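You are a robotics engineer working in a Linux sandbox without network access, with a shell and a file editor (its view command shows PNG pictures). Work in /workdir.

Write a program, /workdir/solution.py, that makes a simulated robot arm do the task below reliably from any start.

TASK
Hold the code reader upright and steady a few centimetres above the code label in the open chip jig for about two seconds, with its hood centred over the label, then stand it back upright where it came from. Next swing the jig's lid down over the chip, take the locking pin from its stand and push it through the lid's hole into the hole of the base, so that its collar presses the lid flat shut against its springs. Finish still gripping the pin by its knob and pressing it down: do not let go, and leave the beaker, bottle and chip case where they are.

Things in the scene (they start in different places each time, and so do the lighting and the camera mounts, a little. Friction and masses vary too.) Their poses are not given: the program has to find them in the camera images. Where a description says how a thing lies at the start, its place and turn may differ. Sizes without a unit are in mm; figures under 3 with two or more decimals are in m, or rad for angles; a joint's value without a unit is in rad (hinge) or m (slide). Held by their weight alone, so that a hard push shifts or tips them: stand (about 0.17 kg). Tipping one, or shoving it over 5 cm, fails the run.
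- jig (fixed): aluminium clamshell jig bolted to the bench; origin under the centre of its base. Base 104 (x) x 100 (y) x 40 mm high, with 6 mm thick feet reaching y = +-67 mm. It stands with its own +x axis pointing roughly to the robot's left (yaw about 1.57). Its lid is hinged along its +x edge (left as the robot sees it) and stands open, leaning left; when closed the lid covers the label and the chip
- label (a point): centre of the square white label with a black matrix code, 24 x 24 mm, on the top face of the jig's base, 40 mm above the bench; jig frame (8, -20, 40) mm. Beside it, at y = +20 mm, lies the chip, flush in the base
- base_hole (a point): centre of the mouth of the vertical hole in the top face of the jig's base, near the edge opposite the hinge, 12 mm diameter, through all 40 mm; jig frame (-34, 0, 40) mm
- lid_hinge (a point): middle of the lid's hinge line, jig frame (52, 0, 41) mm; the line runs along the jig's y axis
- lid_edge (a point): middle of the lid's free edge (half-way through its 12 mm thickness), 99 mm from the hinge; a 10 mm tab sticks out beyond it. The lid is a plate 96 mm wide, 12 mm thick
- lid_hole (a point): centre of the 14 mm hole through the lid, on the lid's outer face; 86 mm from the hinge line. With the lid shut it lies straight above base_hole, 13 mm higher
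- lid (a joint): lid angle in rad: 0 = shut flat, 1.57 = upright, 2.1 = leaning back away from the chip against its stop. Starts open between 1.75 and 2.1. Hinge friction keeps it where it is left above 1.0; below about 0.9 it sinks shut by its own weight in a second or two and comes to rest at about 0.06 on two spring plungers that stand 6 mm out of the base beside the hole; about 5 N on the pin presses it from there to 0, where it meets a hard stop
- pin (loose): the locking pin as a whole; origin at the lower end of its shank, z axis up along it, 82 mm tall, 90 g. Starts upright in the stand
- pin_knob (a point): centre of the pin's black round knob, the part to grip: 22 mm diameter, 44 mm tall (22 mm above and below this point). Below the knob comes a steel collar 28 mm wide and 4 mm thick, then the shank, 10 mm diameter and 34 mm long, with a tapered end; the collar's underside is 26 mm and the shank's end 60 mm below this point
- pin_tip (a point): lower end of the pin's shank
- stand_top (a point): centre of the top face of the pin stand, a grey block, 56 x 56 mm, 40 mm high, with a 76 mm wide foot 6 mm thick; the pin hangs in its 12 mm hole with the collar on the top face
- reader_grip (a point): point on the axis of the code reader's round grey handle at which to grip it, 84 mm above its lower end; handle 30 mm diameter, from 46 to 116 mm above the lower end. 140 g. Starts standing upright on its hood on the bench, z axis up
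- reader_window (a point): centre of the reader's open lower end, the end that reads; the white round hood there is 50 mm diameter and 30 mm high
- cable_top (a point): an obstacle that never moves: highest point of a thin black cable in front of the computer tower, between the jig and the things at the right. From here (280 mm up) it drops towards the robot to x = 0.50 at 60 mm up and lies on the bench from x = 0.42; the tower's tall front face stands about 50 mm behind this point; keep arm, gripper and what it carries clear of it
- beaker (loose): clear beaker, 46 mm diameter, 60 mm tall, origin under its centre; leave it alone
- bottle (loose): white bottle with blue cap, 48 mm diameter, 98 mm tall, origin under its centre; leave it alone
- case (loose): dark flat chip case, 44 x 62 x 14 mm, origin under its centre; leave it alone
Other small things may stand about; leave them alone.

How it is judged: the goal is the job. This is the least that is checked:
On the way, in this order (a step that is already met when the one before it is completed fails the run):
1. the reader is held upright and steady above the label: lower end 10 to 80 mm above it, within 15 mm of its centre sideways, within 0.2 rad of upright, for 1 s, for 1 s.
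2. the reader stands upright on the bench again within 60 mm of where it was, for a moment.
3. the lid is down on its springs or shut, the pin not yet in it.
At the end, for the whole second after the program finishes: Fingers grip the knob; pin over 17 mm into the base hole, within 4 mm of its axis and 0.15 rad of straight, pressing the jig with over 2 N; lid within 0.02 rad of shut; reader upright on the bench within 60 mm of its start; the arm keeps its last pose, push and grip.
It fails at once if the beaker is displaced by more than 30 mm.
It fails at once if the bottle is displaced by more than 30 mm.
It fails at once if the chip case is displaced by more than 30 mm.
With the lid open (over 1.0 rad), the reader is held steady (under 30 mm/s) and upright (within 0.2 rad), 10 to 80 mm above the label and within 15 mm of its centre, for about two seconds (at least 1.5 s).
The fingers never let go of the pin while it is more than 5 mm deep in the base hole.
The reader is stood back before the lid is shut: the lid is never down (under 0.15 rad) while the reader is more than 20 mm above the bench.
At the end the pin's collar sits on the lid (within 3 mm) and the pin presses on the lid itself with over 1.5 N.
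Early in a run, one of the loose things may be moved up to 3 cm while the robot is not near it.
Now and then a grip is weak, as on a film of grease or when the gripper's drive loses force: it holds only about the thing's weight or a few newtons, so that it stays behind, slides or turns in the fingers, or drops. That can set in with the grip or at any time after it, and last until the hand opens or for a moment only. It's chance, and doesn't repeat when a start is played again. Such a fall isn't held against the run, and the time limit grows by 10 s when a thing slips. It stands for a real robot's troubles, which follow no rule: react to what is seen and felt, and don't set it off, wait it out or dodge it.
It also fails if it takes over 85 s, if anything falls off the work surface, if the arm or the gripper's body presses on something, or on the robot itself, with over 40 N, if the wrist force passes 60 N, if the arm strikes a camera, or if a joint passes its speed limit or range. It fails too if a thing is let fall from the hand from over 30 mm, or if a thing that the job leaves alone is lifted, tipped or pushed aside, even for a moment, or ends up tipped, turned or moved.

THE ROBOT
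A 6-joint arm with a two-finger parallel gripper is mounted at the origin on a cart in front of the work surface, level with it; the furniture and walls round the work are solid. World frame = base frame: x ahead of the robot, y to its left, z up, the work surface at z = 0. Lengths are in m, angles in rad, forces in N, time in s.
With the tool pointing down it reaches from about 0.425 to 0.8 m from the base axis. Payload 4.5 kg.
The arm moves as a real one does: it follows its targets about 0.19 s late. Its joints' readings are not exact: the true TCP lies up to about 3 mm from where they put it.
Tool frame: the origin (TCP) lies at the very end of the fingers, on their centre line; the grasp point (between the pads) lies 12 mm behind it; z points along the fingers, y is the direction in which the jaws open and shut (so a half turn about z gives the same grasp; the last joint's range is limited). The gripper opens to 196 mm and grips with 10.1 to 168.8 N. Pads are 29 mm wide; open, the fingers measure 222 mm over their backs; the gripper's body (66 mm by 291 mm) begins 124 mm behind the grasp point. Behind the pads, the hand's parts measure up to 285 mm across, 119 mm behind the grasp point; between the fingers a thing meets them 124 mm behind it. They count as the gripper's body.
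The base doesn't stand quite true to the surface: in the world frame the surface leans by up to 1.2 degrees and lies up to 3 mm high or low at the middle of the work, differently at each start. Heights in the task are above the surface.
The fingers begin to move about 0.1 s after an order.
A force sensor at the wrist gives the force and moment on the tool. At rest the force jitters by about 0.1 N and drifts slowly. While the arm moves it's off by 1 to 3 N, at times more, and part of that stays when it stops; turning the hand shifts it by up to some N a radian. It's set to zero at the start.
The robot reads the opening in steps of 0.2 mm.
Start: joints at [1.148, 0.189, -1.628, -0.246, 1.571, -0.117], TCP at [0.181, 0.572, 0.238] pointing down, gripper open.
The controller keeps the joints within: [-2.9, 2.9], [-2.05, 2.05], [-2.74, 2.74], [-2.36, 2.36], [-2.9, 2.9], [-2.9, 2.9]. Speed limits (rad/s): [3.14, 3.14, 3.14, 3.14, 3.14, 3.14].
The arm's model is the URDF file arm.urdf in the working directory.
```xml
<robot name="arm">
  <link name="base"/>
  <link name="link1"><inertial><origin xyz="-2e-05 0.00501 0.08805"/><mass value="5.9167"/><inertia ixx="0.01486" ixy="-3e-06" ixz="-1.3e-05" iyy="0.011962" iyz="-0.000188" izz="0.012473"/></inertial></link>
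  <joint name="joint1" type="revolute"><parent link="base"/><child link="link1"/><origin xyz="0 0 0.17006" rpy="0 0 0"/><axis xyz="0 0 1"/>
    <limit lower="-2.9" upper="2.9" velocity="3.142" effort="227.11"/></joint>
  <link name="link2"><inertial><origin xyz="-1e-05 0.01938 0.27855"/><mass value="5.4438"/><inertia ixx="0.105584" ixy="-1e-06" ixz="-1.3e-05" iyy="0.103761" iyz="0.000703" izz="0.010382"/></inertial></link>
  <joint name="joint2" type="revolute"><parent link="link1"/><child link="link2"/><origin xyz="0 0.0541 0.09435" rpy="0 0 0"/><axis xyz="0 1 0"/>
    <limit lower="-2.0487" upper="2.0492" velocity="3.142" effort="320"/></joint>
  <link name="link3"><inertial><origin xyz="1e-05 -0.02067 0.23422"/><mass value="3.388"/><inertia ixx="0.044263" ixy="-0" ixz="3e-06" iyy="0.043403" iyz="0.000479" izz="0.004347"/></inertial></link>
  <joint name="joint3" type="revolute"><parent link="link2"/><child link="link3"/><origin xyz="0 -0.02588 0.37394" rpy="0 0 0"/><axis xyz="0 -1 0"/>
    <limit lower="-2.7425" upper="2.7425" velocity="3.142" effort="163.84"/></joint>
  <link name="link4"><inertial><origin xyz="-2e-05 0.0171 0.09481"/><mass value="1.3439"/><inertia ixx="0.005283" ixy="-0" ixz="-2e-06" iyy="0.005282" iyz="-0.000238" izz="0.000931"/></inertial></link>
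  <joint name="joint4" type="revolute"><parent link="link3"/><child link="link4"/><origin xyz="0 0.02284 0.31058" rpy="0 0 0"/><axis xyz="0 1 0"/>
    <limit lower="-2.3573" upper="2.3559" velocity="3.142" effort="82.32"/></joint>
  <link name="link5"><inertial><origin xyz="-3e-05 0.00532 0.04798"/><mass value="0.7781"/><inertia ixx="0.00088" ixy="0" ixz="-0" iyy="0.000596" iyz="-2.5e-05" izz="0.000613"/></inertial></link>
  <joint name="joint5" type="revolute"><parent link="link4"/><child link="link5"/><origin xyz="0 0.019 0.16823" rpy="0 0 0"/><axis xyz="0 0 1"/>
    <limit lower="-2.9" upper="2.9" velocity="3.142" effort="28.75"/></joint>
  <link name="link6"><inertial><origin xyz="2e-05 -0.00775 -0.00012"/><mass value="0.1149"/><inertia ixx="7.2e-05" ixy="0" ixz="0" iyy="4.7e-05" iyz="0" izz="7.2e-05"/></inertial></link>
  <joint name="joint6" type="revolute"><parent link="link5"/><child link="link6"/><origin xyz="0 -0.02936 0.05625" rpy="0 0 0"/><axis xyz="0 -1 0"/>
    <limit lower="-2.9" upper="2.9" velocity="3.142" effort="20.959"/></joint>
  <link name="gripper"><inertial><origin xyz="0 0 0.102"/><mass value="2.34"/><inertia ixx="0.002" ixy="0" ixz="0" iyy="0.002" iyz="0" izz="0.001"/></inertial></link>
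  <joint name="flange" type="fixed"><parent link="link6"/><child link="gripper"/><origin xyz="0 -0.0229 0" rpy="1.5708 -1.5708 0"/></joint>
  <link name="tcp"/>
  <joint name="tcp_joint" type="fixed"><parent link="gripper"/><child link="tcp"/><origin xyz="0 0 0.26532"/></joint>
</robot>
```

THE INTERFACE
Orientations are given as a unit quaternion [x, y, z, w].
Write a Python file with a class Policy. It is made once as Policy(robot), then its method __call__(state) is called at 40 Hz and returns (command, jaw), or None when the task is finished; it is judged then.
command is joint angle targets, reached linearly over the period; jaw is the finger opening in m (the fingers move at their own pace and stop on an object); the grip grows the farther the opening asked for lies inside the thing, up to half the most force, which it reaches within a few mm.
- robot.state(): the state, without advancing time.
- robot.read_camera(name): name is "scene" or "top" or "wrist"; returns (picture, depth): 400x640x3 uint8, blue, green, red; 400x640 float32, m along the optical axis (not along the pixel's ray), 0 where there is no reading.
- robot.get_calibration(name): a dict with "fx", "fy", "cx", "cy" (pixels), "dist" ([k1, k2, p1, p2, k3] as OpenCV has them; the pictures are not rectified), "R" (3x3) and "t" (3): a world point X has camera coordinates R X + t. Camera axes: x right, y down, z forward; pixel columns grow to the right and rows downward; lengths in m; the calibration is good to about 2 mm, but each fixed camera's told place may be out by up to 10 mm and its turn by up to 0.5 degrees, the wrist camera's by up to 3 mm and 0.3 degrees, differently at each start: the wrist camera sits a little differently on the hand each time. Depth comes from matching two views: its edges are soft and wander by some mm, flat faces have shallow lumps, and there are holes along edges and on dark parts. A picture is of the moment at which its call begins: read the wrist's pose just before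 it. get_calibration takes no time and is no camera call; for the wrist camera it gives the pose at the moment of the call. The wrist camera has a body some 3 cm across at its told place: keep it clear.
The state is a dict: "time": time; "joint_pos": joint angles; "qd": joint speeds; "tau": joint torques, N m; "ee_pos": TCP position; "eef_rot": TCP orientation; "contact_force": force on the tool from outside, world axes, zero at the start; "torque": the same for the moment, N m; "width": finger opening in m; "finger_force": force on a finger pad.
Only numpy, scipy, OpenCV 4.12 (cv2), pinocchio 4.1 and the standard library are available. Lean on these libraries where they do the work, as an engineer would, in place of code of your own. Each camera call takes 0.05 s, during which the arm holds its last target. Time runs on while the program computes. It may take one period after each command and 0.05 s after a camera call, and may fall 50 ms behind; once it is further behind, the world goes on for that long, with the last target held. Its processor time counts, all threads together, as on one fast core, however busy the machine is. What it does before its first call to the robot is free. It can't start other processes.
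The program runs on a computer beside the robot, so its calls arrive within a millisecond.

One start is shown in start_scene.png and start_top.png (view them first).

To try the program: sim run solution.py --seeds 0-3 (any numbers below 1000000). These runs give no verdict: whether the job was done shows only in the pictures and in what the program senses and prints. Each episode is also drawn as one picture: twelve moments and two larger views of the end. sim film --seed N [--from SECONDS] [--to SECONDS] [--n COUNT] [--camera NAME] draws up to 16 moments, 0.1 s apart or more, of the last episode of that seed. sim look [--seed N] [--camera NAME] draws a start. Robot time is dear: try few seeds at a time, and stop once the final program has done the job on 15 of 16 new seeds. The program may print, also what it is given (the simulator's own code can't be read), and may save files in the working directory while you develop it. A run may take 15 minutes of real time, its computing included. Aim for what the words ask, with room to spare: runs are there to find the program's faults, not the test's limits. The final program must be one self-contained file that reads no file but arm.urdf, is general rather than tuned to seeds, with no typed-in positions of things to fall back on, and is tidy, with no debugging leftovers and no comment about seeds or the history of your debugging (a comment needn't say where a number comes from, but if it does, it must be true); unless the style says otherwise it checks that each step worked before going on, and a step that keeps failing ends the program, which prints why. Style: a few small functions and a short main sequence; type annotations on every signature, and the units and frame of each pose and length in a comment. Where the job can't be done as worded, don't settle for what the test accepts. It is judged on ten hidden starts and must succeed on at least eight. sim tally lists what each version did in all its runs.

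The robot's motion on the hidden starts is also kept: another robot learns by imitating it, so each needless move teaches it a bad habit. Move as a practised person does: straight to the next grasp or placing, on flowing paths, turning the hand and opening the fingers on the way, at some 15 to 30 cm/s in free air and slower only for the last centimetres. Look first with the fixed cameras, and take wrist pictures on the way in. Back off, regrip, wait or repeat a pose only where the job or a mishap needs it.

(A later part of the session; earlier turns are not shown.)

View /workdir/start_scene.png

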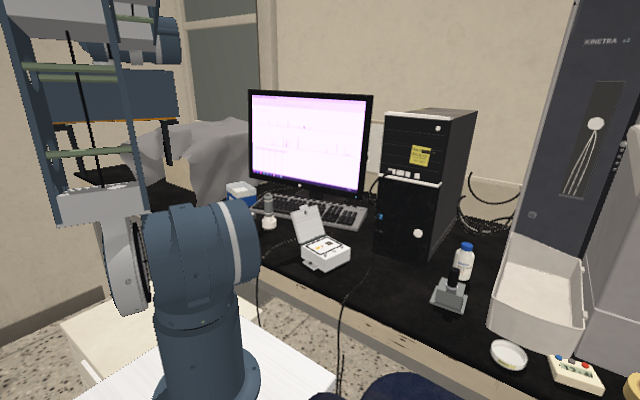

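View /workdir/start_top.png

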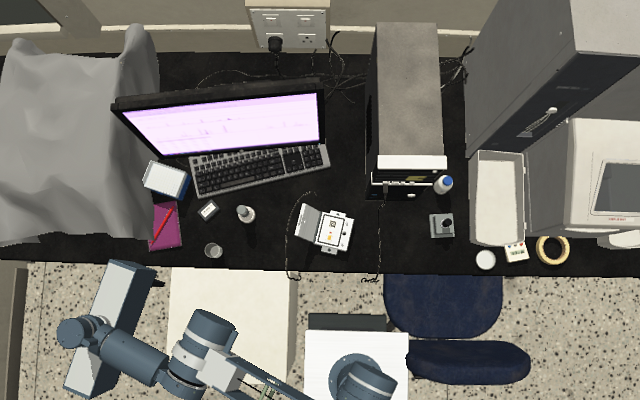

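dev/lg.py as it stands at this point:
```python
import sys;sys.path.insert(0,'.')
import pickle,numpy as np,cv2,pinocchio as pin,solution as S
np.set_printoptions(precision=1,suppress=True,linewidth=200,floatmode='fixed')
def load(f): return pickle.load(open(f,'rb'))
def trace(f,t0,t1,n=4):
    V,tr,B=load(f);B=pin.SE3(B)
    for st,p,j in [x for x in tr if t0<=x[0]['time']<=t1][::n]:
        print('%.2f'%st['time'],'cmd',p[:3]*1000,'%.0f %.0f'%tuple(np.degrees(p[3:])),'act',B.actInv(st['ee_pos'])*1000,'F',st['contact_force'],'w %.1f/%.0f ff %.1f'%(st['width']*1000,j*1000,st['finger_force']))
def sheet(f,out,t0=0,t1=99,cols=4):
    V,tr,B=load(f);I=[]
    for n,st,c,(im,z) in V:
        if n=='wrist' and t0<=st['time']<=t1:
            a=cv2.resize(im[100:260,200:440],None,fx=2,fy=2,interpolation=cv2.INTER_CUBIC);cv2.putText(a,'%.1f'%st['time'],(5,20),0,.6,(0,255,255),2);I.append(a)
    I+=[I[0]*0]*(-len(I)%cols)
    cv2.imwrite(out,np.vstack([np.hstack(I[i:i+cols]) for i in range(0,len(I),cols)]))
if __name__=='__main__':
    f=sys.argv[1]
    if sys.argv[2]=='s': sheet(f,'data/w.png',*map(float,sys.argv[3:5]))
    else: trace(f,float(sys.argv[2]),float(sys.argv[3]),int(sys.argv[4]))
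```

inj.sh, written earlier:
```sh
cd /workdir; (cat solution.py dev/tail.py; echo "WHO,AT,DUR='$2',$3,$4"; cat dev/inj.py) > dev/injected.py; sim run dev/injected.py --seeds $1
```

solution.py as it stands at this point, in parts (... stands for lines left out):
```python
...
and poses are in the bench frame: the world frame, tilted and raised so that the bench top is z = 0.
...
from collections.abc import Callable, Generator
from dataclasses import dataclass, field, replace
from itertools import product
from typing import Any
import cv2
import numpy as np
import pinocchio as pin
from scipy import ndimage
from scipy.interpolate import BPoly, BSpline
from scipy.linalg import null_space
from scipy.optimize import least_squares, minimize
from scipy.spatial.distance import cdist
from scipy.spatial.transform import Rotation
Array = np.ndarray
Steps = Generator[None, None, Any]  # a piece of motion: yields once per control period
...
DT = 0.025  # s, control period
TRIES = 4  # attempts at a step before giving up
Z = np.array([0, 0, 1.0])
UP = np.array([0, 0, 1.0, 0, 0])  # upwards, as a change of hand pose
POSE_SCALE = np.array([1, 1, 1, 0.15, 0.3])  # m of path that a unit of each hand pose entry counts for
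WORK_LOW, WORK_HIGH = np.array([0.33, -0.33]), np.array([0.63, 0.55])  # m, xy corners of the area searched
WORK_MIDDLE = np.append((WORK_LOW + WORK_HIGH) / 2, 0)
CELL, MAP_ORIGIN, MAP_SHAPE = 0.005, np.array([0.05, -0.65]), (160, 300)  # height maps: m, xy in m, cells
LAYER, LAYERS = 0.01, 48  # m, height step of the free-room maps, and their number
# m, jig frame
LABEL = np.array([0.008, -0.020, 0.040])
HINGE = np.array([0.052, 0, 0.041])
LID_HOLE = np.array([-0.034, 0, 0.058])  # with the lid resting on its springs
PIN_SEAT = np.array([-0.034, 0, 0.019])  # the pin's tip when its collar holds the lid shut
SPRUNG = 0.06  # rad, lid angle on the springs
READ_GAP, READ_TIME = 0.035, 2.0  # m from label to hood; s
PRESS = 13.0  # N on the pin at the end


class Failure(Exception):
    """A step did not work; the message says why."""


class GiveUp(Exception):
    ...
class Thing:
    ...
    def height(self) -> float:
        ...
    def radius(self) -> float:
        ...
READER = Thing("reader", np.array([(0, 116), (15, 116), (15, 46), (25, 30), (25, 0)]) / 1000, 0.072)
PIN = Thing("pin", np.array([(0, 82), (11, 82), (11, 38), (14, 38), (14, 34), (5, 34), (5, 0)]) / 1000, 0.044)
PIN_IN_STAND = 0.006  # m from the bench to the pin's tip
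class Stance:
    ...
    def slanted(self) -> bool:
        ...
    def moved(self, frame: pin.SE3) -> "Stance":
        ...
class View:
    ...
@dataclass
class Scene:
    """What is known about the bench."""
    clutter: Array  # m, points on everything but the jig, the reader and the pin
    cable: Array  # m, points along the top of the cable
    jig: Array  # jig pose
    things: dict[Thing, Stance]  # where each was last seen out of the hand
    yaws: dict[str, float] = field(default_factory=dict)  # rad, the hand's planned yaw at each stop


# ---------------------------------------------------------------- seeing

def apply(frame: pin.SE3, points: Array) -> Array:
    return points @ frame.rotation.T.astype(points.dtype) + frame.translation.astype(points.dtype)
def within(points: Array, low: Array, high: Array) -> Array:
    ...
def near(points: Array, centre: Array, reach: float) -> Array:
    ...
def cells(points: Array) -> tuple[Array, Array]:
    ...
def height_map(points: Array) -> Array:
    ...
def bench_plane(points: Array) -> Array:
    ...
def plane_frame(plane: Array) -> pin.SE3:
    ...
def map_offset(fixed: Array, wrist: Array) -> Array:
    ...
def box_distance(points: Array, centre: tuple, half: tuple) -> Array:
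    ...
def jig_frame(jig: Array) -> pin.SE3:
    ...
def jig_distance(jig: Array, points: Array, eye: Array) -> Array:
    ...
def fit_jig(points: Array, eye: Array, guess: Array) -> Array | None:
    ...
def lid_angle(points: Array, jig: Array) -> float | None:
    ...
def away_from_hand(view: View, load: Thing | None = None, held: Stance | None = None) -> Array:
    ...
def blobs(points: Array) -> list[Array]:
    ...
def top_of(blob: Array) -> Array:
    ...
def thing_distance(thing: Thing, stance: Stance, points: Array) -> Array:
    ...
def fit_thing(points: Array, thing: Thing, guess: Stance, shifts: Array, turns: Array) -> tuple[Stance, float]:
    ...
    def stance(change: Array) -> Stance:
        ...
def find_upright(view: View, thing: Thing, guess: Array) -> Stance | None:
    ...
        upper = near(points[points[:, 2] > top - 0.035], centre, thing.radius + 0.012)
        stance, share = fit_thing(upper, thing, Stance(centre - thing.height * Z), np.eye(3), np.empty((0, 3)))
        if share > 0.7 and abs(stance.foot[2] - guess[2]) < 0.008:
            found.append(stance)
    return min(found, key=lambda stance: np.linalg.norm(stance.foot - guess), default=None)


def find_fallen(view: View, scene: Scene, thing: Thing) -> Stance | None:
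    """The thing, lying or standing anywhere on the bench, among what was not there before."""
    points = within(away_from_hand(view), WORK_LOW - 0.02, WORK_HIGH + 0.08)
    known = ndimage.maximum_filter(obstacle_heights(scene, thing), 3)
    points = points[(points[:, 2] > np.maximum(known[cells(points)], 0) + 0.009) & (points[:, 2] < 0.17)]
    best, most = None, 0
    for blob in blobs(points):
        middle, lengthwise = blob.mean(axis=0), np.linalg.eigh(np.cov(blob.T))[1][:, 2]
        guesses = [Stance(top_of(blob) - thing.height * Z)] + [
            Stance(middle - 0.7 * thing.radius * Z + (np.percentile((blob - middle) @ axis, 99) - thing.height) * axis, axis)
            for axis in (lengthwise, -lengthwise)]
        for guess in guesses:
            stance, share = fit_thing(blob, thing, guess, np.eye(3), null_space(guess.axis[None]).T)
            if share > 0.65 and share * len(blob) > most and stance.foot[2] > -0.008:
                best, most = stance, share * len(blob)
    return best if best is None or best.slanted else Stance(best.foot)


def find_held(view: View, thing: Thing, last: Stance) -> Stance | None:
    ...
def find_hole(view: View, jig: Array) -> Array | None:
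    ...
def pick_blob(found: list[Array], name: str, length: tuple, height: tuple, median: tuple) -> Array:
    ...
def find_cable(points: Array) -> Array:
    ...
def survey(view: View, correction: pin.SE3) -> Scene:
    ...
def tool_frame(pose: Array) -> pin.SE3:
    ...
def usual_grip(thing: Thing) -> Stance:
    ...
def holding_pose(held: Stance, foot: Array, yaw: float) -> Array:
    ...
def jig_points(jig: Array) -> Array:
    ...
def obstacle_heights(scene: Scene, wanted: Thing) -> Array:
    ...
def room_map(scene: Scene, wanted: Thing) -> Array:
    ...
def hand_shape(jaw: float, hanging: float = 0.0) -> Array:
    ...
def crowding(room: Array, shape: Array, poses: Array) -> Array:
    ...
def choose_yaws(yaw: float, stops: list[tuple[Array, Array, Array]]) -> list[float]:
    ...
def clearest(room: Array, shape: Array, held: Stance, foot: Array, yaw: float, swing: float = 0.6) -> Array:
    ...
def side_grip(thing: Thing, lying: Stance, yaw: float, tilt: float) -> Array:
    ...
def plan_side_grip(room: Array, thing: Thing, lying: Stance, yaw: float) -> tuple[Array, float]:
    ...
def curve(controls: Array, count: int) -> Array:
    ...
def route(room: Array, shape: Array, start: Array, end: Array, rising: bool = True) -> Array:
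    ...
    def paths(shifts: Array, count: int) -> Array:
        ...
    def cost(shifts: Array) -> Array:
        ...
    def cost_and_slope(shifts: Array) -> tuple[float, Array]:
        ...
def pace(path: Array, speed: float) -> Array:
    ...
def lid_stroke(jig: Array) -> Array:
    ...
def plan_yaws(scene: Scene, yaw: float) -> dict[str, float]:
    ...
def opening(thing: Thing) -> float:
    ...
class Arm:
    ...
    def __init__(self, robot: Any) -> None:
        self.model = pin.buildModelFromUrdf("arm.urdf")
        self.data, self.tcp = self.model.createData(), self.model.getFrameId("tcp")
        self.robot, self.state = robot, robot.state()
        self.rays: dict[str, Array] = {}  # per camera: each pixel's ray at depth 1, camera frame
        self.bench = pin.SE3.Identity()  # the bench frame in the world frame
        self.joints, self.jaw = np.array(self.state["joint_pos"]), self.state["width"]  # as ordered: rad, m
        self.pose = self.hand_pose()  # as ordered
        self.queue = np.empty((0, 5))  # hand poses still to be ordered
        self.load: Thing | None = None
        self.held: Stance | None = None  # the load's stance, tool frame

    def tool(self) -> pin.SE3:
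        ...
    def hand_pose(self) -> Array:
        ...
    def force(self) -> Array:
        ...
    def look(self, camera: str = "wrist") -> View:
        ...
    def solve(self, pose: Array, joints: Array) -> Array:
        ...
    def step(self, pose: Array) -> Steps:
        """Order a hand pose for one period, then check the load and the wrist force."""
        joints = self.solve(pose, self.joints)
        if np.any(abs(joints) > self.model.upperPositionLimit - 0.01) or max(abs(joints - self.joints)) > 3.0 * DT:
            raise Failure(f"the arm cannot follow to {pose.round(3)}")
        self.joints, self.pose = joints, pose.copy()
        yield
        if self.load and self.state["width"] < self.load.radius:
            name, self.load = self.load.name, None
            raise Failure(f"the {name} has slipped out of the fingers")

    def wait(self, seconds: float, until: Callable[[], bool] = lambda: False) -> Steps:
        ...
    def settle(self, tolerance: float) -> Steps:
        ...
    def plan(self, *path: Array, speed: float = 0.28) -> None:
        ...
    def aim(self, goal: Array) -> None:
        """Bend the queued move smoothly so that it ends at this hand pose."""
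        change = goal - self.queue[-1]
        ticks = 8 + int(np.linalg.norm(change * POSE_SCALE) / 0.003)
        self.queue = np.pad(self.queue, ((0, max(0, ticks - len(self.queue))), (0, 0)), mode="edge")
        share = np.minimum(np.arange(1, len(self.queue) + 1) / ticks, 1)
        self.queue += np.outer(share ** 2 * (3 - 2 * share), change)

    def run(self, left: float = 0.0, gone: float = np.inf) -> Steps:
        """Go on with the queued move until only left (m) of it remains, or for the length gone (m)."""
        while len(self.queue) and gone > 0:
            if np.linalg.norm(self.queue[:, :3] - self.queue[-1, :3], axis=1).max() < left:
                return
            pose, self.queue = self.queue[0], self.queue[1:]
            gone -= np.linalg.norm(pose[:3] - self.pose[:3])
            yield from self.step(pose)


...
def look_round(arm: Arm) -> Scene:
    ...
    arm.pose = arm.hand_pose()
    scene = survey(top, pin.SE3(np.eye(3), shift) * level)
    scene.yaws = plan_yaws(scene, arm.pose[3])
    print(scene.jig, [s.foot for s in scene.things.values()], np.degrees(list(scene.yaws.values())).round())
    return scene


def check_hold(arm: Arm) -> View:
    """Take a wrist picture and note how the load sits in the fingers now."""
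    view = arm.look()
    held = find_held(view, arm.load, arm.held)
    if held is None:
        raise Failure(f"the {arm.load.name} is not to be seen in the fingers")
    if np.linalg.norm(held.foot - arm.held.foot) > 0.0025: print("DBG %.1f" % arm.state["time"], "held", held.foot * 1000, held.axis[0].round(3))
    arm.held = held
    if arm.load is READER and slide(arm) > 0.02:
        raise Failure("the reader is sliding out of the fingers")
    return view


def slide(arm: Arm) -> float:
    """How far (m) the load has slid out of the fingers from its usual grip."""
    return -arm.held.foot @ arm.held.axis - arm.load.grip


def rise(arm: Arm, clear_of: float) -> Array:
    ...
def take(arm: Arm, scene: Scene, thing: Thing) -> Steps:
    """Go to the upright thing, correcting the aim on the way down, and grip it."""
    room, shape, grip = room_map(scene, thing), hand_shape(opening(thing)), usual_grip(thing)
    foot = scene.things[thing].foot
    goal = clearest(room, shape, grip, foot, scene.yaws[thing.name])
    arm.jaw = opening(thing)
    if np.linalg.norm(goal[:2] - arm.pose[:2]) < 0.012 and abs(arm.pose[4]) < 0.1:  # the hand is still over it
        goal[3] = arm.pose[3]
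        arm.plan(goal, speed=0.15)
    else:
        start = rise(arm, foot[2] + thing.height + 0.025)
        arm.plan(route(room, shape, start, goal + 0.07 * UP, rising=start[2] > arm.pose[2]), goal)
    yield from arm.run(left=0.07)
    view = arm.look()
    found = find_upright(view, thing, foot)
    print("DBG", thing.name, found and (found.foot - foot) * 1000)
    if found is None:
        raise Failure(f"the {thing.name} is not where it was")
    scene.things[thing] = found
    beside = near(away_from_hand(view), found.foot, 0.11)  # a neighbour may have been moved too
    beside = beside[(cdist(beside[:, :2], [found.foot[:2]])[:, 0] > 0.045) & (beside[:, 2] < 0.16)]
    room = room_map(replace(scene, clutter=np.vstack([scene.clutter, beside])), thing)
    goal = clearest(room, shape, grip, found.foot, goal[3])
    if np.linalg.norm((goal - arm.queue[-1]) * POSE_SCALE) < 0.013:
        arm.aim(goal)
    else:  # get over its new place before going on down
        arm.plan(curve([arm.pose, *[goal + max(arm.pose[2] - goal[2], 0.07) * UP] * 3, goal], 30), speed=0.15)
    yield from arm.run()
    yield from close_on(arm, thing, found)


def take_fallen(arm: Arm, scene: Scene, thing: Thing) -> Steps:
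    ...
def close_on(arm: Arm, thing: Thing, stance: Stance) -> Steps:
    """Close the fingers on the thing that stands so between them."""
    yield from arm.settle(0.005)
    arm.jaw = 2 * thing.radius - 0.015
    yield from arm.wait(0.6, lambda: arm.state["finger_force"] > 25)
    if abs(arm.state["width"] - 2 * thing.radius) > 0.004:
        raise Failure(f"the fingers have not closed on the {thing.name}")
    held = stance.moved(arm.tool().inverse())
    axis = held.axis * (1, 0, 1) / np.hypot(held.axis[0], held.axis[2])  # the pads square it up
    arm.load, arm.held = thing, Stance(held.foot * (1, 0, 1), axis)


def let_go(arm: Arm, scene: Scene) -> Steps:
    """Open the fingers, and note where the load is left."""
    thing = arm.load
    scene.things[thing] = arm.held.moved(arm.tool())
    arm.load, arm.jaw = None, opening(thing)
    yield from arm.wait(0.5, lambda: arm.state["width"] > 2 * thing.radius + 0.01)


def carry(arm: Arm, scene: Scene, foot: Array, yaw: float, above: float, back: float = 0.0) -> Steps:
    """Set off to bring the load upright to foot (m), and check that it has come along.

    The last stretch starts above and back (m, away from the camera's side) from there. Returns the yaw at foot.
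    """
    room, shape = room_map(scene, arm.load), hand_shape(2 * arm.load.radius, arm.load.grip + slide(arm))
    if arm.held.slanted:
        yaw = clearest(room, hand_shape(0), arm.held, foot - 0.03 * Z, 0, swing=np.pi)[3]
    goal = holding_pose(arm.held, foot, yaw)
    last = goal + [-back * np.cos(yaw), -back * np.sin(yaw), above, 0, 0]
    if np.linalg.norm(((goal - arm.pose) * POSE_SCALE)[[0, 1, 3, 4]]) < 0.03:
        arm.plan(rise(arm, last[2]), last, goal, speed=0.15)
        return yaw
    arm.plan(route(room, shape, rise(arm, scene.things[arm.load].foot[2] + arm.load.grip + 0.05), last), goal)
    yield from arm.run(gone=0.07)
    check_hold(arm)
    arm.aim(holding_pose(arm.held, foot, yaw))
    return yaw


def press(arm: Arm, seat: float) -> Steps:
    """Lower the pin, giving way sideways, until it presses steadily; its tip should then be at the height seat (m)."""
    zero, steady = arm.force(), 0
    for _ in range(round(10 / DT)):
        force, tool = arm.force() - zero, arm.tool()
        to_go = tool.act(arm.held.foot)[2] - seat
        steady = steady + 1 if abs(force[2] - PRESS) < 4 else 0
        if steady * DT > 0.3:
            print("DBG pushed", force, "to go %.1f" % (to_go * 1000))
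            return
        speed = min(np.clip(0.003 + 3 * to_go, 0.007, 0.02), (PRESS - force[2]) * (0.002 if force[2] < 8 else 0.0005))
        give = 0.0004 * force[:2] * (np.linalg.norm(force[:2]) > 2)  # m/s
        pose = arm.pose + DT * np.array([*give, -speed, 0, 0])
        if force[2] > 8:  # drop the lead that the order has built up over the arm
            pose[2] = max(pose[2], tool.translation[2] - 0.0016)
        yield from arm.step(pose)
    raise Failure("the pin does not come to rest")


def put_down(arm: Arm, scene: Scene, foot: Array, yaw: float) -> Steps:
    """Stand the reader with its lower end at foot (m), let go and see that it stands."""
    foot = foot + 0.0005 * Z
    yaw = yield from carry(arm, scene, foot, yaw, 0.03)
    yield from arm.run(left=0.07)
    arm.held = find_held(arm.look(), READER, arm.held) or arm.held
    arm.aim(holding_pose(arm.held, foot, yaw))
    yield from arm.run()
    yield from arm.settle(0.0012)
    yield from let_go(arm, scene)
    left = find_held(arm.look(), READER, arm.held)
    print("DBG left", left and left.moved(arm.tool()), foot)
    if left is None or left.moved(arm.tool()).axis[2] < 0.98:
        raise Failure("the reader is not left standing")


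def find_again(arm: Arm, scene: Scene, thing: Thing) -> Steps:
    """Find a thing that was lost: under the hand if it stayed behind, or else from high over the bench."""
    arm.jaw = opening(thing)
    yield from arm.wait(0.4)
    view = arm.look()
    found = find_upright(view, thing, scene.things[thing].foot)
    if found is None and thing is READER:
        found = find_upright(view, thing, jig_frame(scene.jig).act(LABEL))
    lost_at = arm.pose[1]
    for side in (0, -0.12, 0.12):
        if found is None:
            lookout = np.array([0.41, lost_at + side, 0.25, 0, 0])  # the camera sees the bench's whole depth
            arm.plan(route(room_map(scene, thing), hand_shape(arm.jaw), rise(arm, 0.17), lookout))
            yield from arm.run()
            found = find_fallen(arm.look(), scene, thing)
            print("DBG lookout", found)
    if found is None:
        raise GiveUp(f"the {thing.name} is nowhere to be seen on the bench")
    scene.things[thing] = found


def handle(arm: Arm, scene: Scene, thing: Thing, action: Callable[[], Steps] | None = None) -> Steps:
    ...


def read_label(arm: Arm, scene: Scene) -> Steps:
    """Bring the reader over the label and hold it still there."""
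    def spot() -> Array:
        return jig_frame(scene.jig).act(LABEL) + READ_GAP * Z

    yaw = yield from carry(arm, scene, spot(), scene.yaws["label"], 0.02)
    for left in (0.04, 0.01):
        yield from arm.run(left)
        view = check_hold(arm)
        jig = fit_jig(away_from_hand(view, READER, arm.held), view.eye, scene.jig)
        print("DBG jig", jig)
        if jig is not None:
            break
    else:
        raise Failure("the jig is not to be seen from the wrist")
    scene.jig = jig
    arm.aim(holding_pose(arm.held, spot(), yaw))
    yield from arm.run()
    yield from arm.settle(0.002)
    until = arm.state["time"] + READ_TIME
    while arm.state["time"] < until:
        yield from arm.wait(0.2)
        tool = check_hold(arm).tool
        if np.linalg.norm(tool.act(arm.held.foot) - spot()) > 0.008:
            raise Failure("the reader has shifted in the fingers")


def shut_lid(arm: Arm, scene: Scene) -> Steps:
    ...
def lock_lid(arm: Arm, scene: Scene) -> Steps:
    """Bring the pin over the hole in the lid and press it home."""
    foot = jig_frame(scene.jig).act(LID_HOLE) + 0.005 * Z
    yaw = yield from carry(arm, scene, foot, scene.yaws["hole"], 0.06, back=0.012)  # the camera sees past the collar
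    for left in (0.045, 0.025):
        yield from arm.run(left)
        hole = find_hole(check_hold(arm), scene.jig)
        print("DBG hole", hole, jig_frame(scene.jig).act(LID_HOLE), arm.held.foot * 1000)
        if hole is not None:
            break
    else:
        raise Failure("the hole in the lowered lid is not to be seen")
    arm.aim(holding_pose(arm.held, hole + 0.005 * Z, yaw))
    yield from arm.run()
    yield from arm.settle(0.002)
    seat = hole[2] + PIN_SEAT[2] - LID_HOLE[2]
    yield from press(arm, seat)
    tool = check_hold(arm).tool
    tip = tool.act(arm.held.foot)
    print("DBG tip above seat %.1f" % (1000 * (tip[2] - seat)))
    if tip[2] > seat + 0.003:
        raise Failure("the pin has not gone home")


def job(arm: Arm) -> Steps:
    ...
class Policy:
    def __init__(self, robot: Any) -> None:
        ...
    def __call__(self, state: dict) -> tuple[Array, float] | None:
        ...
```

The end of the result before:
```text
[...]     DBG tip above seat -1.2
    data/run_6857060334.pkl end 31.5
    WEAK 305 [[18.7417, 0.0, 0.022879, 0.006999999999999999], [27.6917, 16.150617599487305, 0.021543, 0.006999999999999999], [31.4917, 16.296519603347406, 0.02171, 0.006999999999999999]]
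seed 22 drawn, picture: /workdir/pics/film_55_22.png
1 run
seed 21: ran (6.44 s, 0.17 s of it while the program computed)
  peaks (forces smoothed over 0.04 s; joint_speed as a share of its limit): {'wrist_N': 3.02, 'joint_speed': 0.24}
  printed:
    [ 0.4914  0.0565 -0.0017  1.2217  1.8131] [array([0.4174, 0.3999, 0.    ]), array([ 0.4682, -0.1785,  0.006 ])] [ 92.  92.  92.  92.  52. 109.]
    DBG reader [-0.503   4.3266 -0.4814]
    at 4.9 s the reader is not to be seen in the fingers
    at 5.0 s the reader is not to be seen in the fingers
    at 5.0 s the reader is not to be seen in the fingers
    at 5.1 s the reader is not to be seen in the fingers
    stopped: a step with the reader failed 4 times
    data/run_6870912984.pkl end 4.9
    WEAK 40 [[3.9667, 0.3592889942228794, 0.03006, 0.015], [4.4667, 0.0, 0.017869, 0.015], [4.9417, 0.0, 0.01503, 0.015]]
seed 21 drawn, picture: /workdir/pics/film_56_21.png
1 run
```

```bash
cd /workdir; python3 dev/lg.py data/run_6857060334.pkl 18.2 27 4
```

```text
18.22 cmd [ 435.8 -165.4   48.2] 17 -0 act [ 436.1 -165.5   53.7] F [-0.8  0.3 -0.4] w 62.0/62 ff 0.0
18.32 cmd [ 435.8 -165.4   48.2] 17 -0 act [ 436.0 -165.5   50.5] F [-0.1  1.0 -0.3] w 62.0/7 ff 0.0
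18.42 cmd [ 435.8 -165.4   48.2] 17 -0 act [ 436.0 -165.5   49.3] F [-0.1  0.5  0.3] w 52.9/7 ff 0.0
18.52 cmd [ 435.8 -165.4   48.2] 17 -0 act [ 436.0 -165.5   48.8] F [0.1 0.3 0.4] w 32.6/7 ff 0.0
18.62 cmd [ 435.8 -165.4   48.7] 17 -0 act [ 436.0 -165.5   48.6] F [-1.0  1.3  3.1] w 20.9/7 ff 84.4
18.72 cmd [ 435.8 -165.4   52.5] 17 -0 act [ 436.0 -165.6   48.6] F [0.5 0.5 1.1] w 22.0/7 ff 0.8
18.82 cmd [ 435.8 -165.4   62.7] 17 -0 act [ 435.1 -165.0   48.9] F [ 0.1  0.5 -1.3] w 23.7/7 ff 0.0
18.92 cmd [ 435.8 -165.4   80.2] 17 -0 act [ 434.9 -164.9   53.7] F [-0.5  0.2 -2.5] w 24.0/7 ff 0.0
19.02 cmd [ 434.9 -165.0  103.4] 18 -0 act [ 435.1 -165.2   64.7] F [-1.1 -0.1 -1.4] w 24.0/7 ff 0.0
19.12 cmd [ 428.1 -161.9  125.7] 22 -0 act [ 435.2 -165.4   81.7] F [ 0.1 -0.7 -0.0] w 24.0/7 ff 0.0
19.27 cmd [ 416.7 -156.5  148.4] 29 -0 act [ 432.3 -164.1  110.0] F [ 0.7 -0.3  0.0] w 24.0/7 ff 0.0
19.37 cmd [ 404.6 -150.4  172.0] 36 -0 act [ 425.6 -160.9  127.5] F [ 1.5 -0.6 -2.1] w 24.0/7 ff 0.0
19.47 cmd [ 392.9 -143.6  194.6] 44 -0 act [ 416.1 -156.3  148.6] F [-2.1  0.9 -0.8] w 24.0/7 ff 0.0
19.57 cmd [ 382.8 -136.0  213.4] 53 -0 act [ 405.4 -150.6  171.2] F [-0.7  1.2  0.6] w 24.0/7 ff 0.0
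19.67 cmd [ 374.9 -127.3  225.7] 61 -0 act [ 394.5 -144.3  192.6] F [-1.5 -0.5  1.0] w 15.0/7 ff 0.0
19.77 cmd [ 373.4 -125.0  228.4] 64 -0 act [ 384.8 -136.7  210.2] F [-2.2  1.3  1.0] w 8.0/62 ff 0.0
19.87 cmd [ 373.4 -125.0  228.4] 64 -0 act [ 378.1 -130.3  221.3] F [-0.9  0.2  2.5] w 12.2/62 ff 0.0
19.97 cmd [ 373.4 -125.0  228.4] 64 -0 act [ 375.0 -127.3  225.7] F [-0.3 -0.3  0.4] w 31.4/62 ff 0.0
20.07 cmd [ 373.4 -125.0  228.4] 64 -0 act [ 373.7 -126.0  227.1] F [-0.8  0.1 -0.3] w 53.1/62 ff 0.0
20.22 cmd [ 373.6 -125.4  227.6] 63 -0 act [ 373.3 -125.4  227.8] F [-0.6 -0.3 -0.1] w 61.6/62 ff 0.0
20.32 cmd [ 375.0 -127.6  223.6] 63 -0 act [ 373.3 -125.3  227.9] F [-0.6 -0.0  0.2] w 62.0/62 ff 0.0
20.42 cmd [ 378.7 -132.8  214.1] 61 -0 act [ 374.4 -126.0  227.5] F [-0.9  1.0  1.2] w 62.0/62 ff 0.0
20.52 cmd [ 386.0 -140.9  199.5] 59 -0 act [ 376.5 -128.7  222.4] F [-0.8  0.9  1.6] w 62.0/62 ff 0.0
20.62 cmd [ 397.1 -150.6  179.9] 56 -0 act [ 380.9 -134.1  212.6] F [-0.9 -0.2  1.4] w 62.0/62 ff 0.0
20.72 cmd [ 412.0 -158.9  159.2] 54 -0 act [ 388.8 -141.9  198.2] F [-1.3  1.1  1.1] w 62.0/62 ff 0.0
20.82 cmd [ 427.4 -164.4  140.6] 52 -0 act [ 400.0 -150.5  180.1] F [-0.9 -1.3 -1.7] w 62.0/62 ff 0.0
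20.92 cmd [ 435.3 -166.7  121.5] 52 -0 act [ 413.7 -158.1  161.1] F [-0.5 -0.2 -0.0] w 62.0/62 ff 0.0
21.07 cmd [ 436.1 -166.6   99.7] 52 -0 act [ 429.3 -164.9  134.4] F [ 0.9 -1.0 -2.2] w 62.0/62 ff 0.0
21.17 cmd [ 436.0 -166.3   80.2] 53 -0 act [ 434.2 -166.7  118.6] F [ 1.1 -0.0  0.7] w 62.0/62 ff 0.0
21.27 cmd [ 436.0 -166.3   65.5] 53 0 act [ 435.9 -167.1   99.9] F [ 0.6  0.5 -1.0] w 62.0/62 ff 0.0
21.37 cmd [ 436.0 -166.3   55.4] 53 0 act [ 436.3 -167.0   82.2] F [ 1.1 -0.9  0.2] w 62.0/62 ff 0.0
21.47 cmd [ 436.0 -166.3   50.1] 53 0 act [ 436.2 -166.8   68.0] F [-0.0 -1.1 -0.8] w 62.0/62 ff 0.0
21.57 cmd [ 436.0 -166.3   48.2] 53 0 act [ 436.1 -166.6   58.0] F [-0.7  0.2 -1.1] w 62.0/62 ff 0.0
21.67 cmd [ 436.0 -166.3   48.0] 53 0 act [ 436.0 -166.5   52.4] F [-0.3 -0.5 -0.4] w 62.0/7 ff 0.0
21.77 cmd [ 436.0 -166.3   48.0] 53 0 act [ 436.0 -166.5   49.8] F [ 0.0  0.1 -0.1] w 62.0/7 ff 0.0
21.87 cmd [ 436.0 -166.3   48.0] 53 0 act [ 436.1 -166.5   48.8] F [-0.0 -0.2 -0.2] w 48.3/7 ff 0.0
21.97 cmd [ 436.0 -166.3   48.0] 53 0 act [ 436.1 -166.4   48.5] F [-0.0  0.3 -0.2] w 27.1/7 ff 0.0
22.07 cmd [ 436.0 -166.3   49.0] 53 0 act [ 436.2 -166.4   48.4] F [-0.9  0.6  2.5] w 20.9/7 ff 84.4
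22.17 cmd [ 436.0 -166.3   54.1] 53 0 act [ 436.2 -166.4   48.4] F [ 0.4 -0.6  2.6] w 20.9/7 ff 84.4
22.27 cmd [ 436.0 -166.3   66.2] 53 0 act [ 435.0 -165.7   49.2] F [-0.9  0.5 -2.3] w 21.9/7 ff 5.7
22.37 cmd [ 436.0 -166.3   85.4] 53 -0 act [ 435.1 -165.7   55.7] F [-0.4 -0.2 -1.2] w 21.9/7 ff 4.0
22.47 cmd [ 433.9 -166.0  107.9] 53 -0 act [ 435.3 -165.9   68.1] F [-0.7  0.5 -1.7] w 21.9/7 ff 4.0
22.62 cmd [ 422.4 -164.3  129.4] 54 -0 act [ 434.4 -165.8   96.1] F [-0.6  0.8  2.1] w 11.4/7 ff 0.0
22.72 cmd [ 422.4 -164.3  129.4] 54 -0 act [ 430.5 -165.1  112.3] F [ 0.6 -0.2  1.9] w 7.5/62 ff 0.0
22.82 cmd [ 422.4 -164.3  129.4] 54 -0 act [ 426.1 -164.3  122.7] F [-1.1 -0.2  2.4] w 16.4/62 ff 0.0
22.92 cmd [ 422.4 -164.3  129.4] 54 -0 act [ 423.8 -163.9  126.8] F [-0.9  0.1  1.0] w 36.7/62 ff 0.0
23.02 cmd [ 422.4 -164.3  129.4] 54 -0 act [ 422.8 -163.8  128.1] F [-0.6  0.0  0.0] w 56.8/62 ff 0.0
23.17 cmd [ 423.5 -164.6  128.3] 54 -0 act [ 422.4 -164.0  128.8] F [-0.3  0.1 -0.2] w 61.8/62 ff 0.0
23.27 cmd [ 428.0 -165.8  124.5] 53 -0 act [ 422.5 -164.2  128.9] F [-1.0  0.4  0.6] w 62.0/62 ff 0.0
23.37 cmd [ 433.3 -166.4  119.6] 52 -0 act [ 424.6 -165.1  127.7] F [-0.4 -0.4  0.9] w 62.0/62 ff 0.0
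23.52 cmd [ 433.5 -166.4  119.6] 51 -0 act [ 430.3 -166.3  122.3] F [-0.4 -0.3 -0.4] w 62.0/62 ff 0.0
23.62 cmd [ 434.1 -166.2  119.5] 48 -0 act [ 432.1 -166.4  120.4] F [-0.8  0.5  0.3] w 62.0/62 ff 0.0
23.72 cmd [ 435.0 -166.0  117.2] 43 -0 act [ 433.2 -166.4  119.8] F [-0.2 -0.4 -0.2] w 62.0/62 ff 0.0
23.82 cmd [ 435.4 -165.9  106.0] 41 -0 act [ 434.3 -166.4  119.2] F [-0.9  0.6  0.6] w 62.0/62 ff 0.0
23.92 cmd [ 435.4 -165.9   91.1] 41 -0 act [ 436.0 -166.7  115.2] F [-0.6 -0.9  2.7] w 62.0/62 ff 0.0
24.02 cmd [ 435.4 -165.9   76.1] 41 -0 act [ 436.5 -166.7  104.8] F [-1.7 -0.9  1.6] w 62.0/62 ff 0.0
24.12 cmd [ 435.4 -165.9   62.8] 41 -0 act [ 436.6 -166.6   91.4] F [-1.4 -0.3  1.0] w 62.0/62 ff 0.0
24.22 cmd [ 435.4 -165.9   53.7] 41 -0 act [ 436.6 -166.5   77.3] F [-0.5  0.3 -0.6] w 62.0/62 ff 0.0
24.32 cmd [ 435.4 -165.9   49.4] 41 -0 act [ 436.4 -166.3   65.1] F [ 0.2  0.8 -1.5] w 62.0/62 ff 0.0
24.42 cmd [ 435.4 -165.9   48.0] 41 -0 act [ 436.2 -166.1   56.5] F [-0.7  0.3 -0.6] w 62.0/62 ff 0.0
24.52 cmd [ 435.4 -165.9   48.0] 41 -0 act [ 436.1 -166.0   51.7] F [-0.8  1.2 -0.6] w 62.0/7 ff 0.0
24.62 cmd [ 435.4 -165.9   48.0] 41 -0 act [ 435.9 -165.9   49.5] F [-0.5  0.4 -0.2] w 60.5/7 ff 0.0
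24.72 cmd [ 435.4 -165.9   48.0] 41 -0 act [ 435.8 -165.8   48.7] F [-0.4  0.5  0.2] w 43.3/7 ff 0.0
24.82 cmd [ 435.4 -165.9   48.0] 41 -0 act [ 435.8 -165.8   48.4] F [ 0.0  1.9 -0.7] w 21.7/7 ff 7.3
24.92 cmd [ 435.4 -165.9   49.6] 41 -0 act [ 435.9 -165.8   48.4] F [-0.6  1.2  2.6] w 20.9/7 ff 84.4
25.02 cmd [ 435.4 -165.9   56.3] 41 -0 act [ 435.6 -165.8   48.4] F [ 0.3 -0.2  1.9] w 20.9/7 ff 84.4
25.12 cmd [ 435.4 -165.9   70.3] 41 -0 act [ 434.3 -165.2   50.1] F [-1.4  0.2 -2.7] w 21.0/7 ff 63.2
25.22 cmd [ 435.4 -165.8   90.6] 41 -0 act [ 434.4 -165.3   58.0] F [-0.6  0.4 -2.1] w 21.5/7 ff 16.5
25.32 cmd [ 432.0 -164.6  111.1] 42 -0 act [ 434.7 -165.6   71.8] F [-0.2 -1.7 -2.1] w 21.5/7 ff 16.2
25.47 cmd [ 419.5 -159.5  128.6] 46 -0 act [ 432.6 -164.9   99.6] F [-0.8  1.9  2.5] w 21.5/7 ff 16.2
25.57 cmd [ 402.4 -151.6  143.0] 51 -0 act [ 427.4 -162.8  114.3] F [ 1.5  0.7 -0.6] w 21.5/7 ff 16.2
25.67 cmd [ 386.5 -142.5  155.4] 58 -0 act [ 416.8 -158.1  128.7] F [-0.5 -0.6 -2.1] w 21.5/7 ff 16.1
25.77 cmd [ 375.3 -132.4  168.2] 65 -0 act [ 402.7 -151.2  142.7] F [-0.4 -0.4 -0.9] w 21.5/7 ff 16.1
25.87 cmd [ 370.3 -121.2  181.0] 74 -0 act [ 388.8 -142.7  155.6] F [-1.6 -1.0 -0.8] w 21.5/7 ff 16.1
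25.97 cmd [ 369.7 -108.8  191.1] 82 -0 act [ 378.3 -132.4  167.6] F [-2.2 -1.2 -1.3] w 21.5/7 ff 16.1
26.07 cmd [369.9 -94.4 195.5] 91 -0 act [ 373.0 -121.3  179.3] F [-1.9 -1.3 -2.2] w 21.5/7 ff 16.1
26.17 cmd [369.9 -78.3 195.2] 100 -0 act [ 371.1 -108.7  188.2] F [-0.2  0.5  1.8] w 21.5/7 ff 16.1
26.27 cmd [370.5 -59.8 194.0] 108 -0 act [370.4 -94.4 192.5] F [ 0.1 -1.1 -1.0] w 21.5/7 ff 16.1
26.37 cmd [378.0 -39.6 191.9] 113 -0 act [370.8 -78.3 194.2] F [-0.0 -1.6 -0.6] w 21.5/7 ff 16.1
26.47 cmd [395.5 -20.8 188.7] 115 -0 act [373.2 -60.0 193.5] F [-1.5 -1.4 -1.8] w 21.5/7 ff 16.1
26.57 cmd [415.9  -8.5 188.7] 115 -0 act [381.8 -41.2 191.1] F [-2.5 -0.7 -1.4] w 21.5/7 ff 16.1
26.67 cmd [433.7  -1.4 188.5] 113 -0 act [397.1 -24.9 189.6] F [ 0.9  1.9 -1.0] w 21.5/7 ff 16.1
26.77 cmd [445.9   2.6 181.7] 112 -0 act [414.7 -12.8 189.3] F [ 1.4  0.8 -0.4] w 21.5/7 ff 16.2
26.87 cmd [450.0   4.4 166.2] 112 -0 act [430.8  -4.9 186.9] F [1.3 0.2 0.7] w 21.5/7 ff 16.2
26.97 cmd [449.0   7.7 146.7] 112 -0 act [442.1  -0.2 178.9] F [0.2 0.7 1.6] w 21.5/7 ff 16.2
```

```bash
cd /workdir; python3 - <<'E'
s=open('solution.py').read()
def rep(a,b):
    global s
    assert s.count(a)==1,a
    s=s.replace(a,b)
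rep('''        if self.load and self.state["width"] < self.load.radius:
''','''        self.weakened |= self.load is not None and self.state["finger_force"] < FIRM_GRIP
        if self.load and self.state["width"] < 2 * self.load.radius - 0.006:
''')
rep('''  # the load's stance, tool frame
''','''  # the load's stance, tool frame
        self.weakened = False  # whether the grip has been weak since the load was last looked at
''')
rep("PRESS = 13.0","FIRM_GRIP = 45.0  # N on a pad; about half of a sound grip\nPRESS = 13.0")
rep("    yaws: dict[str","    regripped: set[Thing] = field(default_factory=set)\n    yaws: dict[str")
rep('''    beside = near(away_from_hand(view), found.foot, 0.11)  # a neighbour may have been moved too
    beside = beside[(cdist(beside[:, :2], [found.foot[:2]])[:, 0] > 0.045) & (beside[:, 2] < 0.16)]
    room = room_map(replace(scene, clutter=np.vstack([scene.clutter, beside])), thing)
''','''    room = room_map(replace(scene, clutter=np.vstack([scene.clutter, neighbours(view, found.foot)])), thing)
''')
rep('''def find_fallen(''','''def neighbours(view: View, place: Array) -> Array:
    """Points (m) on what stands close round a place (m), without the stray ones that trail from edges."""
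    points = near(away_from_hand(view), place, 0.11)
    points = points[(cdist(points[:, :2], [place[:2]])[:, 0] > 0.045) & (points[:, 2] > 0.05) & (points[:, 2] < 0.12)]
    counts = np.zeros(MAP_SHAPE, int)
    np.add.at(counts, cells(points), 1)
    return points[counts[cells(points)] >= 12]


def find_fallen(''')
a=s.index("def check_hold");b=s.index("def slide(")
s=s[:a]+'''def check_hold(arm: Arm) -> View:
    """Take a wrist picture and note how the load sits in the fingers now."""
    view = arm.look()
    held = find_held(view, arm.load, arm.held)
    if held is None:
        yield from arm.wait(0.2)  # if it has gone, the fingers now shut
        raise Failure(f"the {arm.load.name} is not to be seen in the fingers")
    if np.linalg.norm(held.foot - arm.held.foot) > 0.0045: print("DBG %.1f" % arm.state["time"], "held", held.foot * 1000, held.axis[0].round(3))
    arm.held, arm.weakened = held, False
    return view


'''.replace("-> View:","-> Steps:").replace('now."""','now. Returns the picture."""')+s[b:]
a=s.index("def carry(");b=s.index("def press(")
s=s[:a]+'''def lift_off(arm: Arm, scene: Scene) -> Steps:
    """Go the first few centimetres of a queued lift. If the grip is poor, set the load straight back and let go."""
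    thing, start, rest = arm.load, arm.pose, arm.held
    yield from arm.run(gone=0.04)
    yield from check_hold(arm)
    weak = arm.state["finger_force"] < FIRM_GRIP and thing not in scene.regripped
    if rest.slanted or not (weak or arm.held.foot[2] - rest.foot[2] > 0.008):
        return
    scene.regripped.add(thing)
    yield from arm.settle(0.01)
    yield from check_hold(arm)
    arm.plan(start + (arm.held.foot[2] - rest.foot[2] + 0.001) * UP, speed=0.1)
    yield from arm.run()
    yield from arm.settle(0.002)
    yield from let_go(arm, scene)
    raise Failure(f"the grip on the {thing.name} is weak")


def carry(arm: Arm, scene: Scene, foot: Array, yaw: float, lead_in: tuple[float, float], left: float) -> Steps:
    """Carry the load, upright, until its lower end is within left (m) of foot (m). Returns the hand's yaw at foot.

    The last stretch starts lead_in (m) above foot and back from it, away from the camera's side.
    """
    thing = arm.load
    room, shape = room_map(scene, thing), hand_shape(2 * thing.radius, thing.grip + slide(arm))
    if arm.held.slanted:
        yaw = clearest(room, hand_shape(0), arm.held, foot - 0.03 * Z, 0, swing=np.pi)[3]
    goal = holding_pose(arm.held, foot, yaw)
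    last = goal + [-lead_in[1] * np.cos(yaw), -lead_in[1] * np.sin(yaw), lead_in[0], 0, 0]
    start = rise(arm, scene.things[thing].foot[2] + thing.grip + 0.05)
    if np.linalg.norm(((goal - arm.pose) * POSE_SCALE)[[0, 1, 3, 4]]) < 0.03:  # it is already over the place
        arm.plan(rise(arm, last[2]), last, goal, speed=0.15)
    else:
        arm.plan(route(room, shape, start, last), goal)
        if start[2] > arm.pose[2] + 0.04:
            yield from lift_off(arm, scene)
    while arm.remaining() > left:
        yield from arm.run(left, gone=0.05)
        if arm.weakened:
            yield from check_hold(arm)
            arm.aim(holding_pose(arm.held, foot, yaw))
    return yaw


'''+s[b:]
rep('''        while len(self.queue) and gone > 0:
            if np.linalg.norm(self.queue[:, :3] - self.queue[-1, :3], axis=1).max() < left:
                return
''','''        while len(self.queue) and gone > 0 and self.remaining() >= left:
''')
rep('''    def run(self''','''    def remaining(self) -> float:
        """How far (m) the rest of the queued move gets from its end."""
        return np.linalg.norm(self.queue[:, :3] - self.queue[-1:, :3], axis=1).max(initial=0)

    def run(self''')
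rep('''    yaw = yield from carry(arm, scene, foot, yaw, 0.03)
    yield from arm.run(left=0.07)
    arm.held = find_held(arm.look(), READER, arm.held) or arm.held
''','''    yaw = yield from carry(arm, scene, foot, yaw, (0.03, 0), left=0.06)
    yield from check_hold(arm)
''')
rep('scene.yaws["label"], 0.02)','scene.yaws["label"], (0.02, 0), left=0.04)')
rep("        view = check_hold(arm)\n        jig","        view = yield from check_hold(arm)\n        jig")
rep('''        tool = check_hold(arm).tool
        if np.linalg.norm(tool.act''','''        view = yield from check_hold(arm)
        if np.linalg.norm(view.tool.act''')
rep('''scene.yaws["hole"], 0.06, back=0.012)  # the camera sees past the collar''','''scene.yaws["hole"], (0.06, 0.012), left=0.045)  # sees past the collar''')
rep("find_hole(check_hold(arm), scene.jig)","find_hole((yield from check_hold(arm)), scene.jig)")
rep("    tool = check_hold(arm).tool\n    tip = tool.act","    view = yield from check_hold(arm)\n    tip = view.tool.act")
rep("TRIES = 4","TRIES = 5")
rep("    arm.load, arm.held = thing, Stance(held.foot * (1, 0, 1), axis)","    arm.load, arm.held, arm.weakened = thing, Stance(held.foot * (1, 0, 1), axis), False")
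rep('''arm.state["finger_force"] > 25)''','''arm.state["finger_force"] > FIRM_GRIP)''')
rep('''    arm.jaw = opening(thing)
    yield from arm.wait(0.4)
''','''    arm.jaw = opening(thing)
    yield from arm.wait(0.5, lambda: arm.state["width"] > arm.jaw - 0.005)
''')
open('solution.py','w').write(s)
E
bash dev/inj.sh 21,23 reader 1.0 0.4; bash dev/inj.sh 22,24 pin 1.2 0.4
```

```text
seed 21: stopped at 14.48 s: the arm or the gripper's body pressed on something with over 40 N (gripper body/arm wrist3 on pc_tower_c17) (14.48 s, 0.6 s of it while the program computed)
  peaks (forces smoothed over 0.04 s; joint_speed as a share of its limit): {'wrist_N': 44.98, 'joint_speed': 0.59}
  printed:
    [ 0.4914  0.0565 -0.0017  1.2217  1.8131] [array([0.4174, 0.3999, 0.    ]), array([ 0.4682, -0.1785,  0.006 ])] [ 92.  92.  92.  92.  52. 109.]
    DBG reader [-0.2718  4.0926 -0.5414]
    at 4.5 s the reader has slipped out of the fingers
    DBG lookout Stance(foot=array([ 0.457 , -0.1819,  0.0871]), axis=array([0., 0., 1.]))
    DBG reader None
    at 8.8 s the reader is not where it was
    DBG lookout None
    DBG lookout Stance(foot=array([ 0.5447, -0.0103,  0.0471]), axis=array([0., 0., 1.]))
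seed 23: stopped at 30.93 s: the arm or the gripper's body pressed on something with over 40 N (gripper body/arm wrist3 on cable_usb_c4) (30.93 s, 1.38 s of it while the program computed)
  peaks (forces smoothed over 0.04 s; joint_speed as a share of its limit): {'wrist_N': 42.54, 'joint_speed': 0.59}
  printed:
    [0.4853 0.0469 0.     1.2791 1.9819] [array([ 0.4335, -0.2407,  0.    ]), array([0.483 , 0.3176, 0.006 ])] [ 77.  92.  80. 100. 106. 115.]
    DBG reader [ 7.8133 -2.1079 -0.0985]
    DBG 6.2 held [73.46   -0.603  28.9483] -0.994
    at 6.5 s the reader has slipped out of the fingers
    DBG lookout Stance(foot=array([0.4746, 0.2992, 0.0626]), axis=array([ 0.0297,  0.8165, -0.5766]))
    DBG side [ 0.477   0.3654  0.0138 -1.6072 -0.75  ] 0.0 13.521131029309261
    DBG lying Stance(foot=array([ 0.5649, -0.0282,  0.1753]), axis=array([0., 0., 1.])) Stance(foot=array([0.4746, 0.2992, 0.0626]), axis=array([ 0.0297,  0.8165, -0.5766]))
    at 12.2 s the reader does not lie where it did
    DBG lookout Stance(foot=array([ 0.2952, -0.0439,  0.0067]), axis=array([ 0.9802, -0.1794, -0.0836]))
    DBG side [ 0.3746 -0.0584 -0.012  -0.181   0.    ] -1.1780972450961724 0.4369868564792023
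    DBG lying Stance(foot=array([0.334 , 0.2086, 0.0097]), axis=array([ 0.9772,  0.1747, -0.1204])) Stance(foot=array([ 0.2952, -0.0439,  0.0067]), axis=array([ 0.9802, -0.1794, -0.0836]))
    at 17.5 s the reader does not lie where it did
    DBG lookout None
    DBG lookout None
    DBG lookout Stance(foot=array([0.4922, 0.3026, 0.0954]), axis=array([-0.1876,  0.5552, -0.8102]))
    DBG side [ 0.477   0.3476  0.0276 -1.2449 -0.75  ] 0.0 17.801725452197452
    DBG lying None Stance(foot=array([0.4922, 0.3026, 0.0954]), axis=array([-0.1876,  0.5552, -0.8102]))
    at 24.8 s the reader does not lie where it did
    DBG lookout None
    DBG lookout Stance(foot=array([ 0.5563, -0.0439,  0.0992]), axis=array([-0.7039, -0.0868, -0.7049]))
    DBG side [ 0.4993 -0.0509  0.0301  0.1227  0.    ] -1.1780972450961724 151.9530971483302
seed 21 drawn, picture: /workdir/pics/film_58_21.png
seed 23 drawn, picture: /workdir/pics/film_58_23.png
2 run
seed 22: ran (38.96 s, 1.08 s of it while the program computed)
  peaks (forces smoothed over 0.04 s; joint_speed as a share of its limit): {'wrist_N': 6.06, 'joint_speed': 0.59}
  printed:
    [ 0.4452  0.0436 -0.0003  1.6565  1.835 ] [array([0.4641, 0.4339, 0.    ]), array([ 0.4379, -0.167 ,  0.006 ])] [ 89.  89.  89.  89.  52. 112.]
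    DBG reader [ 3.4553  6.5041 -2.6131]
    DBG jig [ 0.4436  0.0486 -0.0007  1.6505  1.8031]
    DBG left Stance(foot=array([ 0.4661,  0.4407, -0.0029]), axis=array([-0.0006, -0.001 ,  1.    ])) [ 0.4676  0.4404 -0.0021]
    DBG lid 0.6642726775584434
    DBG pin [-2.1084  1.5875 -1.8119]
    DBG 18.6 held [ 0.5166 -0.7534 72.7414] 0.0
    at 19.0 s the pin has slipped out of the fingers
    DBG lookout Stance(foot=array([0.4438, 0.5019, 0.01  ]), axis=array([-0.6782, -0.4335,  0.5934]))
    DBG side [0.4078 0.479  0.0334 0.5687 0.    ] -0.7853981633974483 59.35603678757925
    DBG lying None Stance(foot=array([0.4438, 0.5019, 0.01  ]), axis=array([-0.6782, -0.4335,  0.5934]))
    at 24.6 s the pin does not lie where it did
    DBG lookout Stance(foot=array([ 0.3358, -0.0047, -0.0028]), axis=array([ 0.8997, -0.355 ,  0.2541]))
    DBG side [ 0.3835 -0.0236  0.0027 -0.3759  0.    ] -1.1780972450961724 58.09860704788604
    DBG lying Stance(foot=array([ 0.3093, -0.0016,  0.0312]), axis=array([ 0.94  , -0.1541, -0.3044])) Stance(foot=array([ 0.3358, -0.0047, -0.0028]), axis=array([ 0.8997, -0.355 ,  0.2541]))
    at 29.1 s the pin does not lie where it did
    DBG lookout Stance(foot=array([ 0.3086, -0.0351,  0.0013]), axis=array([0.9509, 0.2922, 0.1021]))
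    DBG side [ 0.359  -0.0196 -0.0013  0.2981  0.    ] 0.7853981633974483 1.1878550701849266
    DBG lying Stance(foot=array([ 0.3522, -0.0237,  0.0133]), axis=array([ 0.9922,  0.1191, -0.0369])) Stance(foot=array([ 0.3086, -0.0351,  0.0013]), axis=array([0.9509, 0.2922, 0.1021]))
    at 32.5 s the pin does not lie where it did
    DBG lookout Stance(foot=array([0.441 , 0.5005, 0.003 ]), axis=array([-0.5964, -0.4133,  0.6881]))
    DBG side [0.4093 0.4786 0.0314 0.606  0.    ] -0.7853981633974483 59.35603678757925
    DBG lying None Stance(foot=array([0.441 , 0.5005, 0.003 ]), axis=array([-0.5964, -0.4133,  0.6881]))
    at 37.5 s the pin does not lie where it did
    stopped: a step with the pin failed 5 times
    data/run_7021425932.pkl end 37.5
    WEAK 14 [[18.5083, 0.8326341491192579, 0.022043999999999998, 0.006999999999999999], [18.7333, 0.0, 0.024048, 0.006999999999999999], [18.9333, 0.0, 0.019205, 0.006999999999999999]]
seed 24: ran (30.93 s, 0.78 s of it while the program computed)
  peaks (forces smoothed over 0.04 s; joint_speed as a share of its limit): {'wrist_N': 6.3, 'joint_speed': 0.28}
  printed:
    [0.422  0.0562 0.0003 1.5191 1.8948] [array([ 0.3936, -0.1707,  0.    ]), array([0.4344, 0.3669, 0.006 ])] [-6. -6. -6. -6. -6. -6.]
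    DBG reader [ 4.1507  0.0913 -1.1586]
    DBG jig [0.4249 0.0587 0.0003 1.5469 1.8717]
    DBG left Stance(foot=array([ 0.3978, -0.173 , -0.0015]), axis=array([-0.0008,  0.0008,  1.    ])) [ 0.3977 -0.1706 -0.0007]
    DBG lid 0.707050905851029
    DBG pin [ 7.1905  1.3981 -0.6706]
    DBG 18.3 held [-0.255  -2.832  51.9371] 0.001
    at 19.5 s the grip on the pin is weak
    DBG lookout Stance(foot=array([0.3683, 0.4697, 0.1122]), axis=array([0., 0., 1.]))
    DBG pin None
    at 22.1 s the pin is not where it was
    DBG lookout Stance(foot=array([0.3704, 0.4952, 0.0877]), axis=array([0., 0., 1.]))
    DBG pin None
    at 23.6 s the pin is not where it was
    DBG lookout Stance(foot=array([0.3424, 0.4811, 0.0982]), axis=array([0., 0., 1.]))
    DBG pin None
    at 25.3 s the pin is not where it was
    DBG lookout None
    DBG lookout None
    DBG lookout None
    stopped: the pin is nowhere to be seen on the bench
    data/run_7016812629.pkl end 29.4
    WEAK 4 [[18.0333, 35.41880786418915, 0.021209, 0.006999999999999999], [18.0833, 9.553666859865189, 0.02171, 0.006999999999999999], [18.1083, 8.2170170545578, 0.02171, 0.006999999999999999]]
seed 22 drawn, picture: /workdir/pics/film_60_22.png
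seed 24 drawn, picture: /workdir/pics/film_60_24.png
2 run
```

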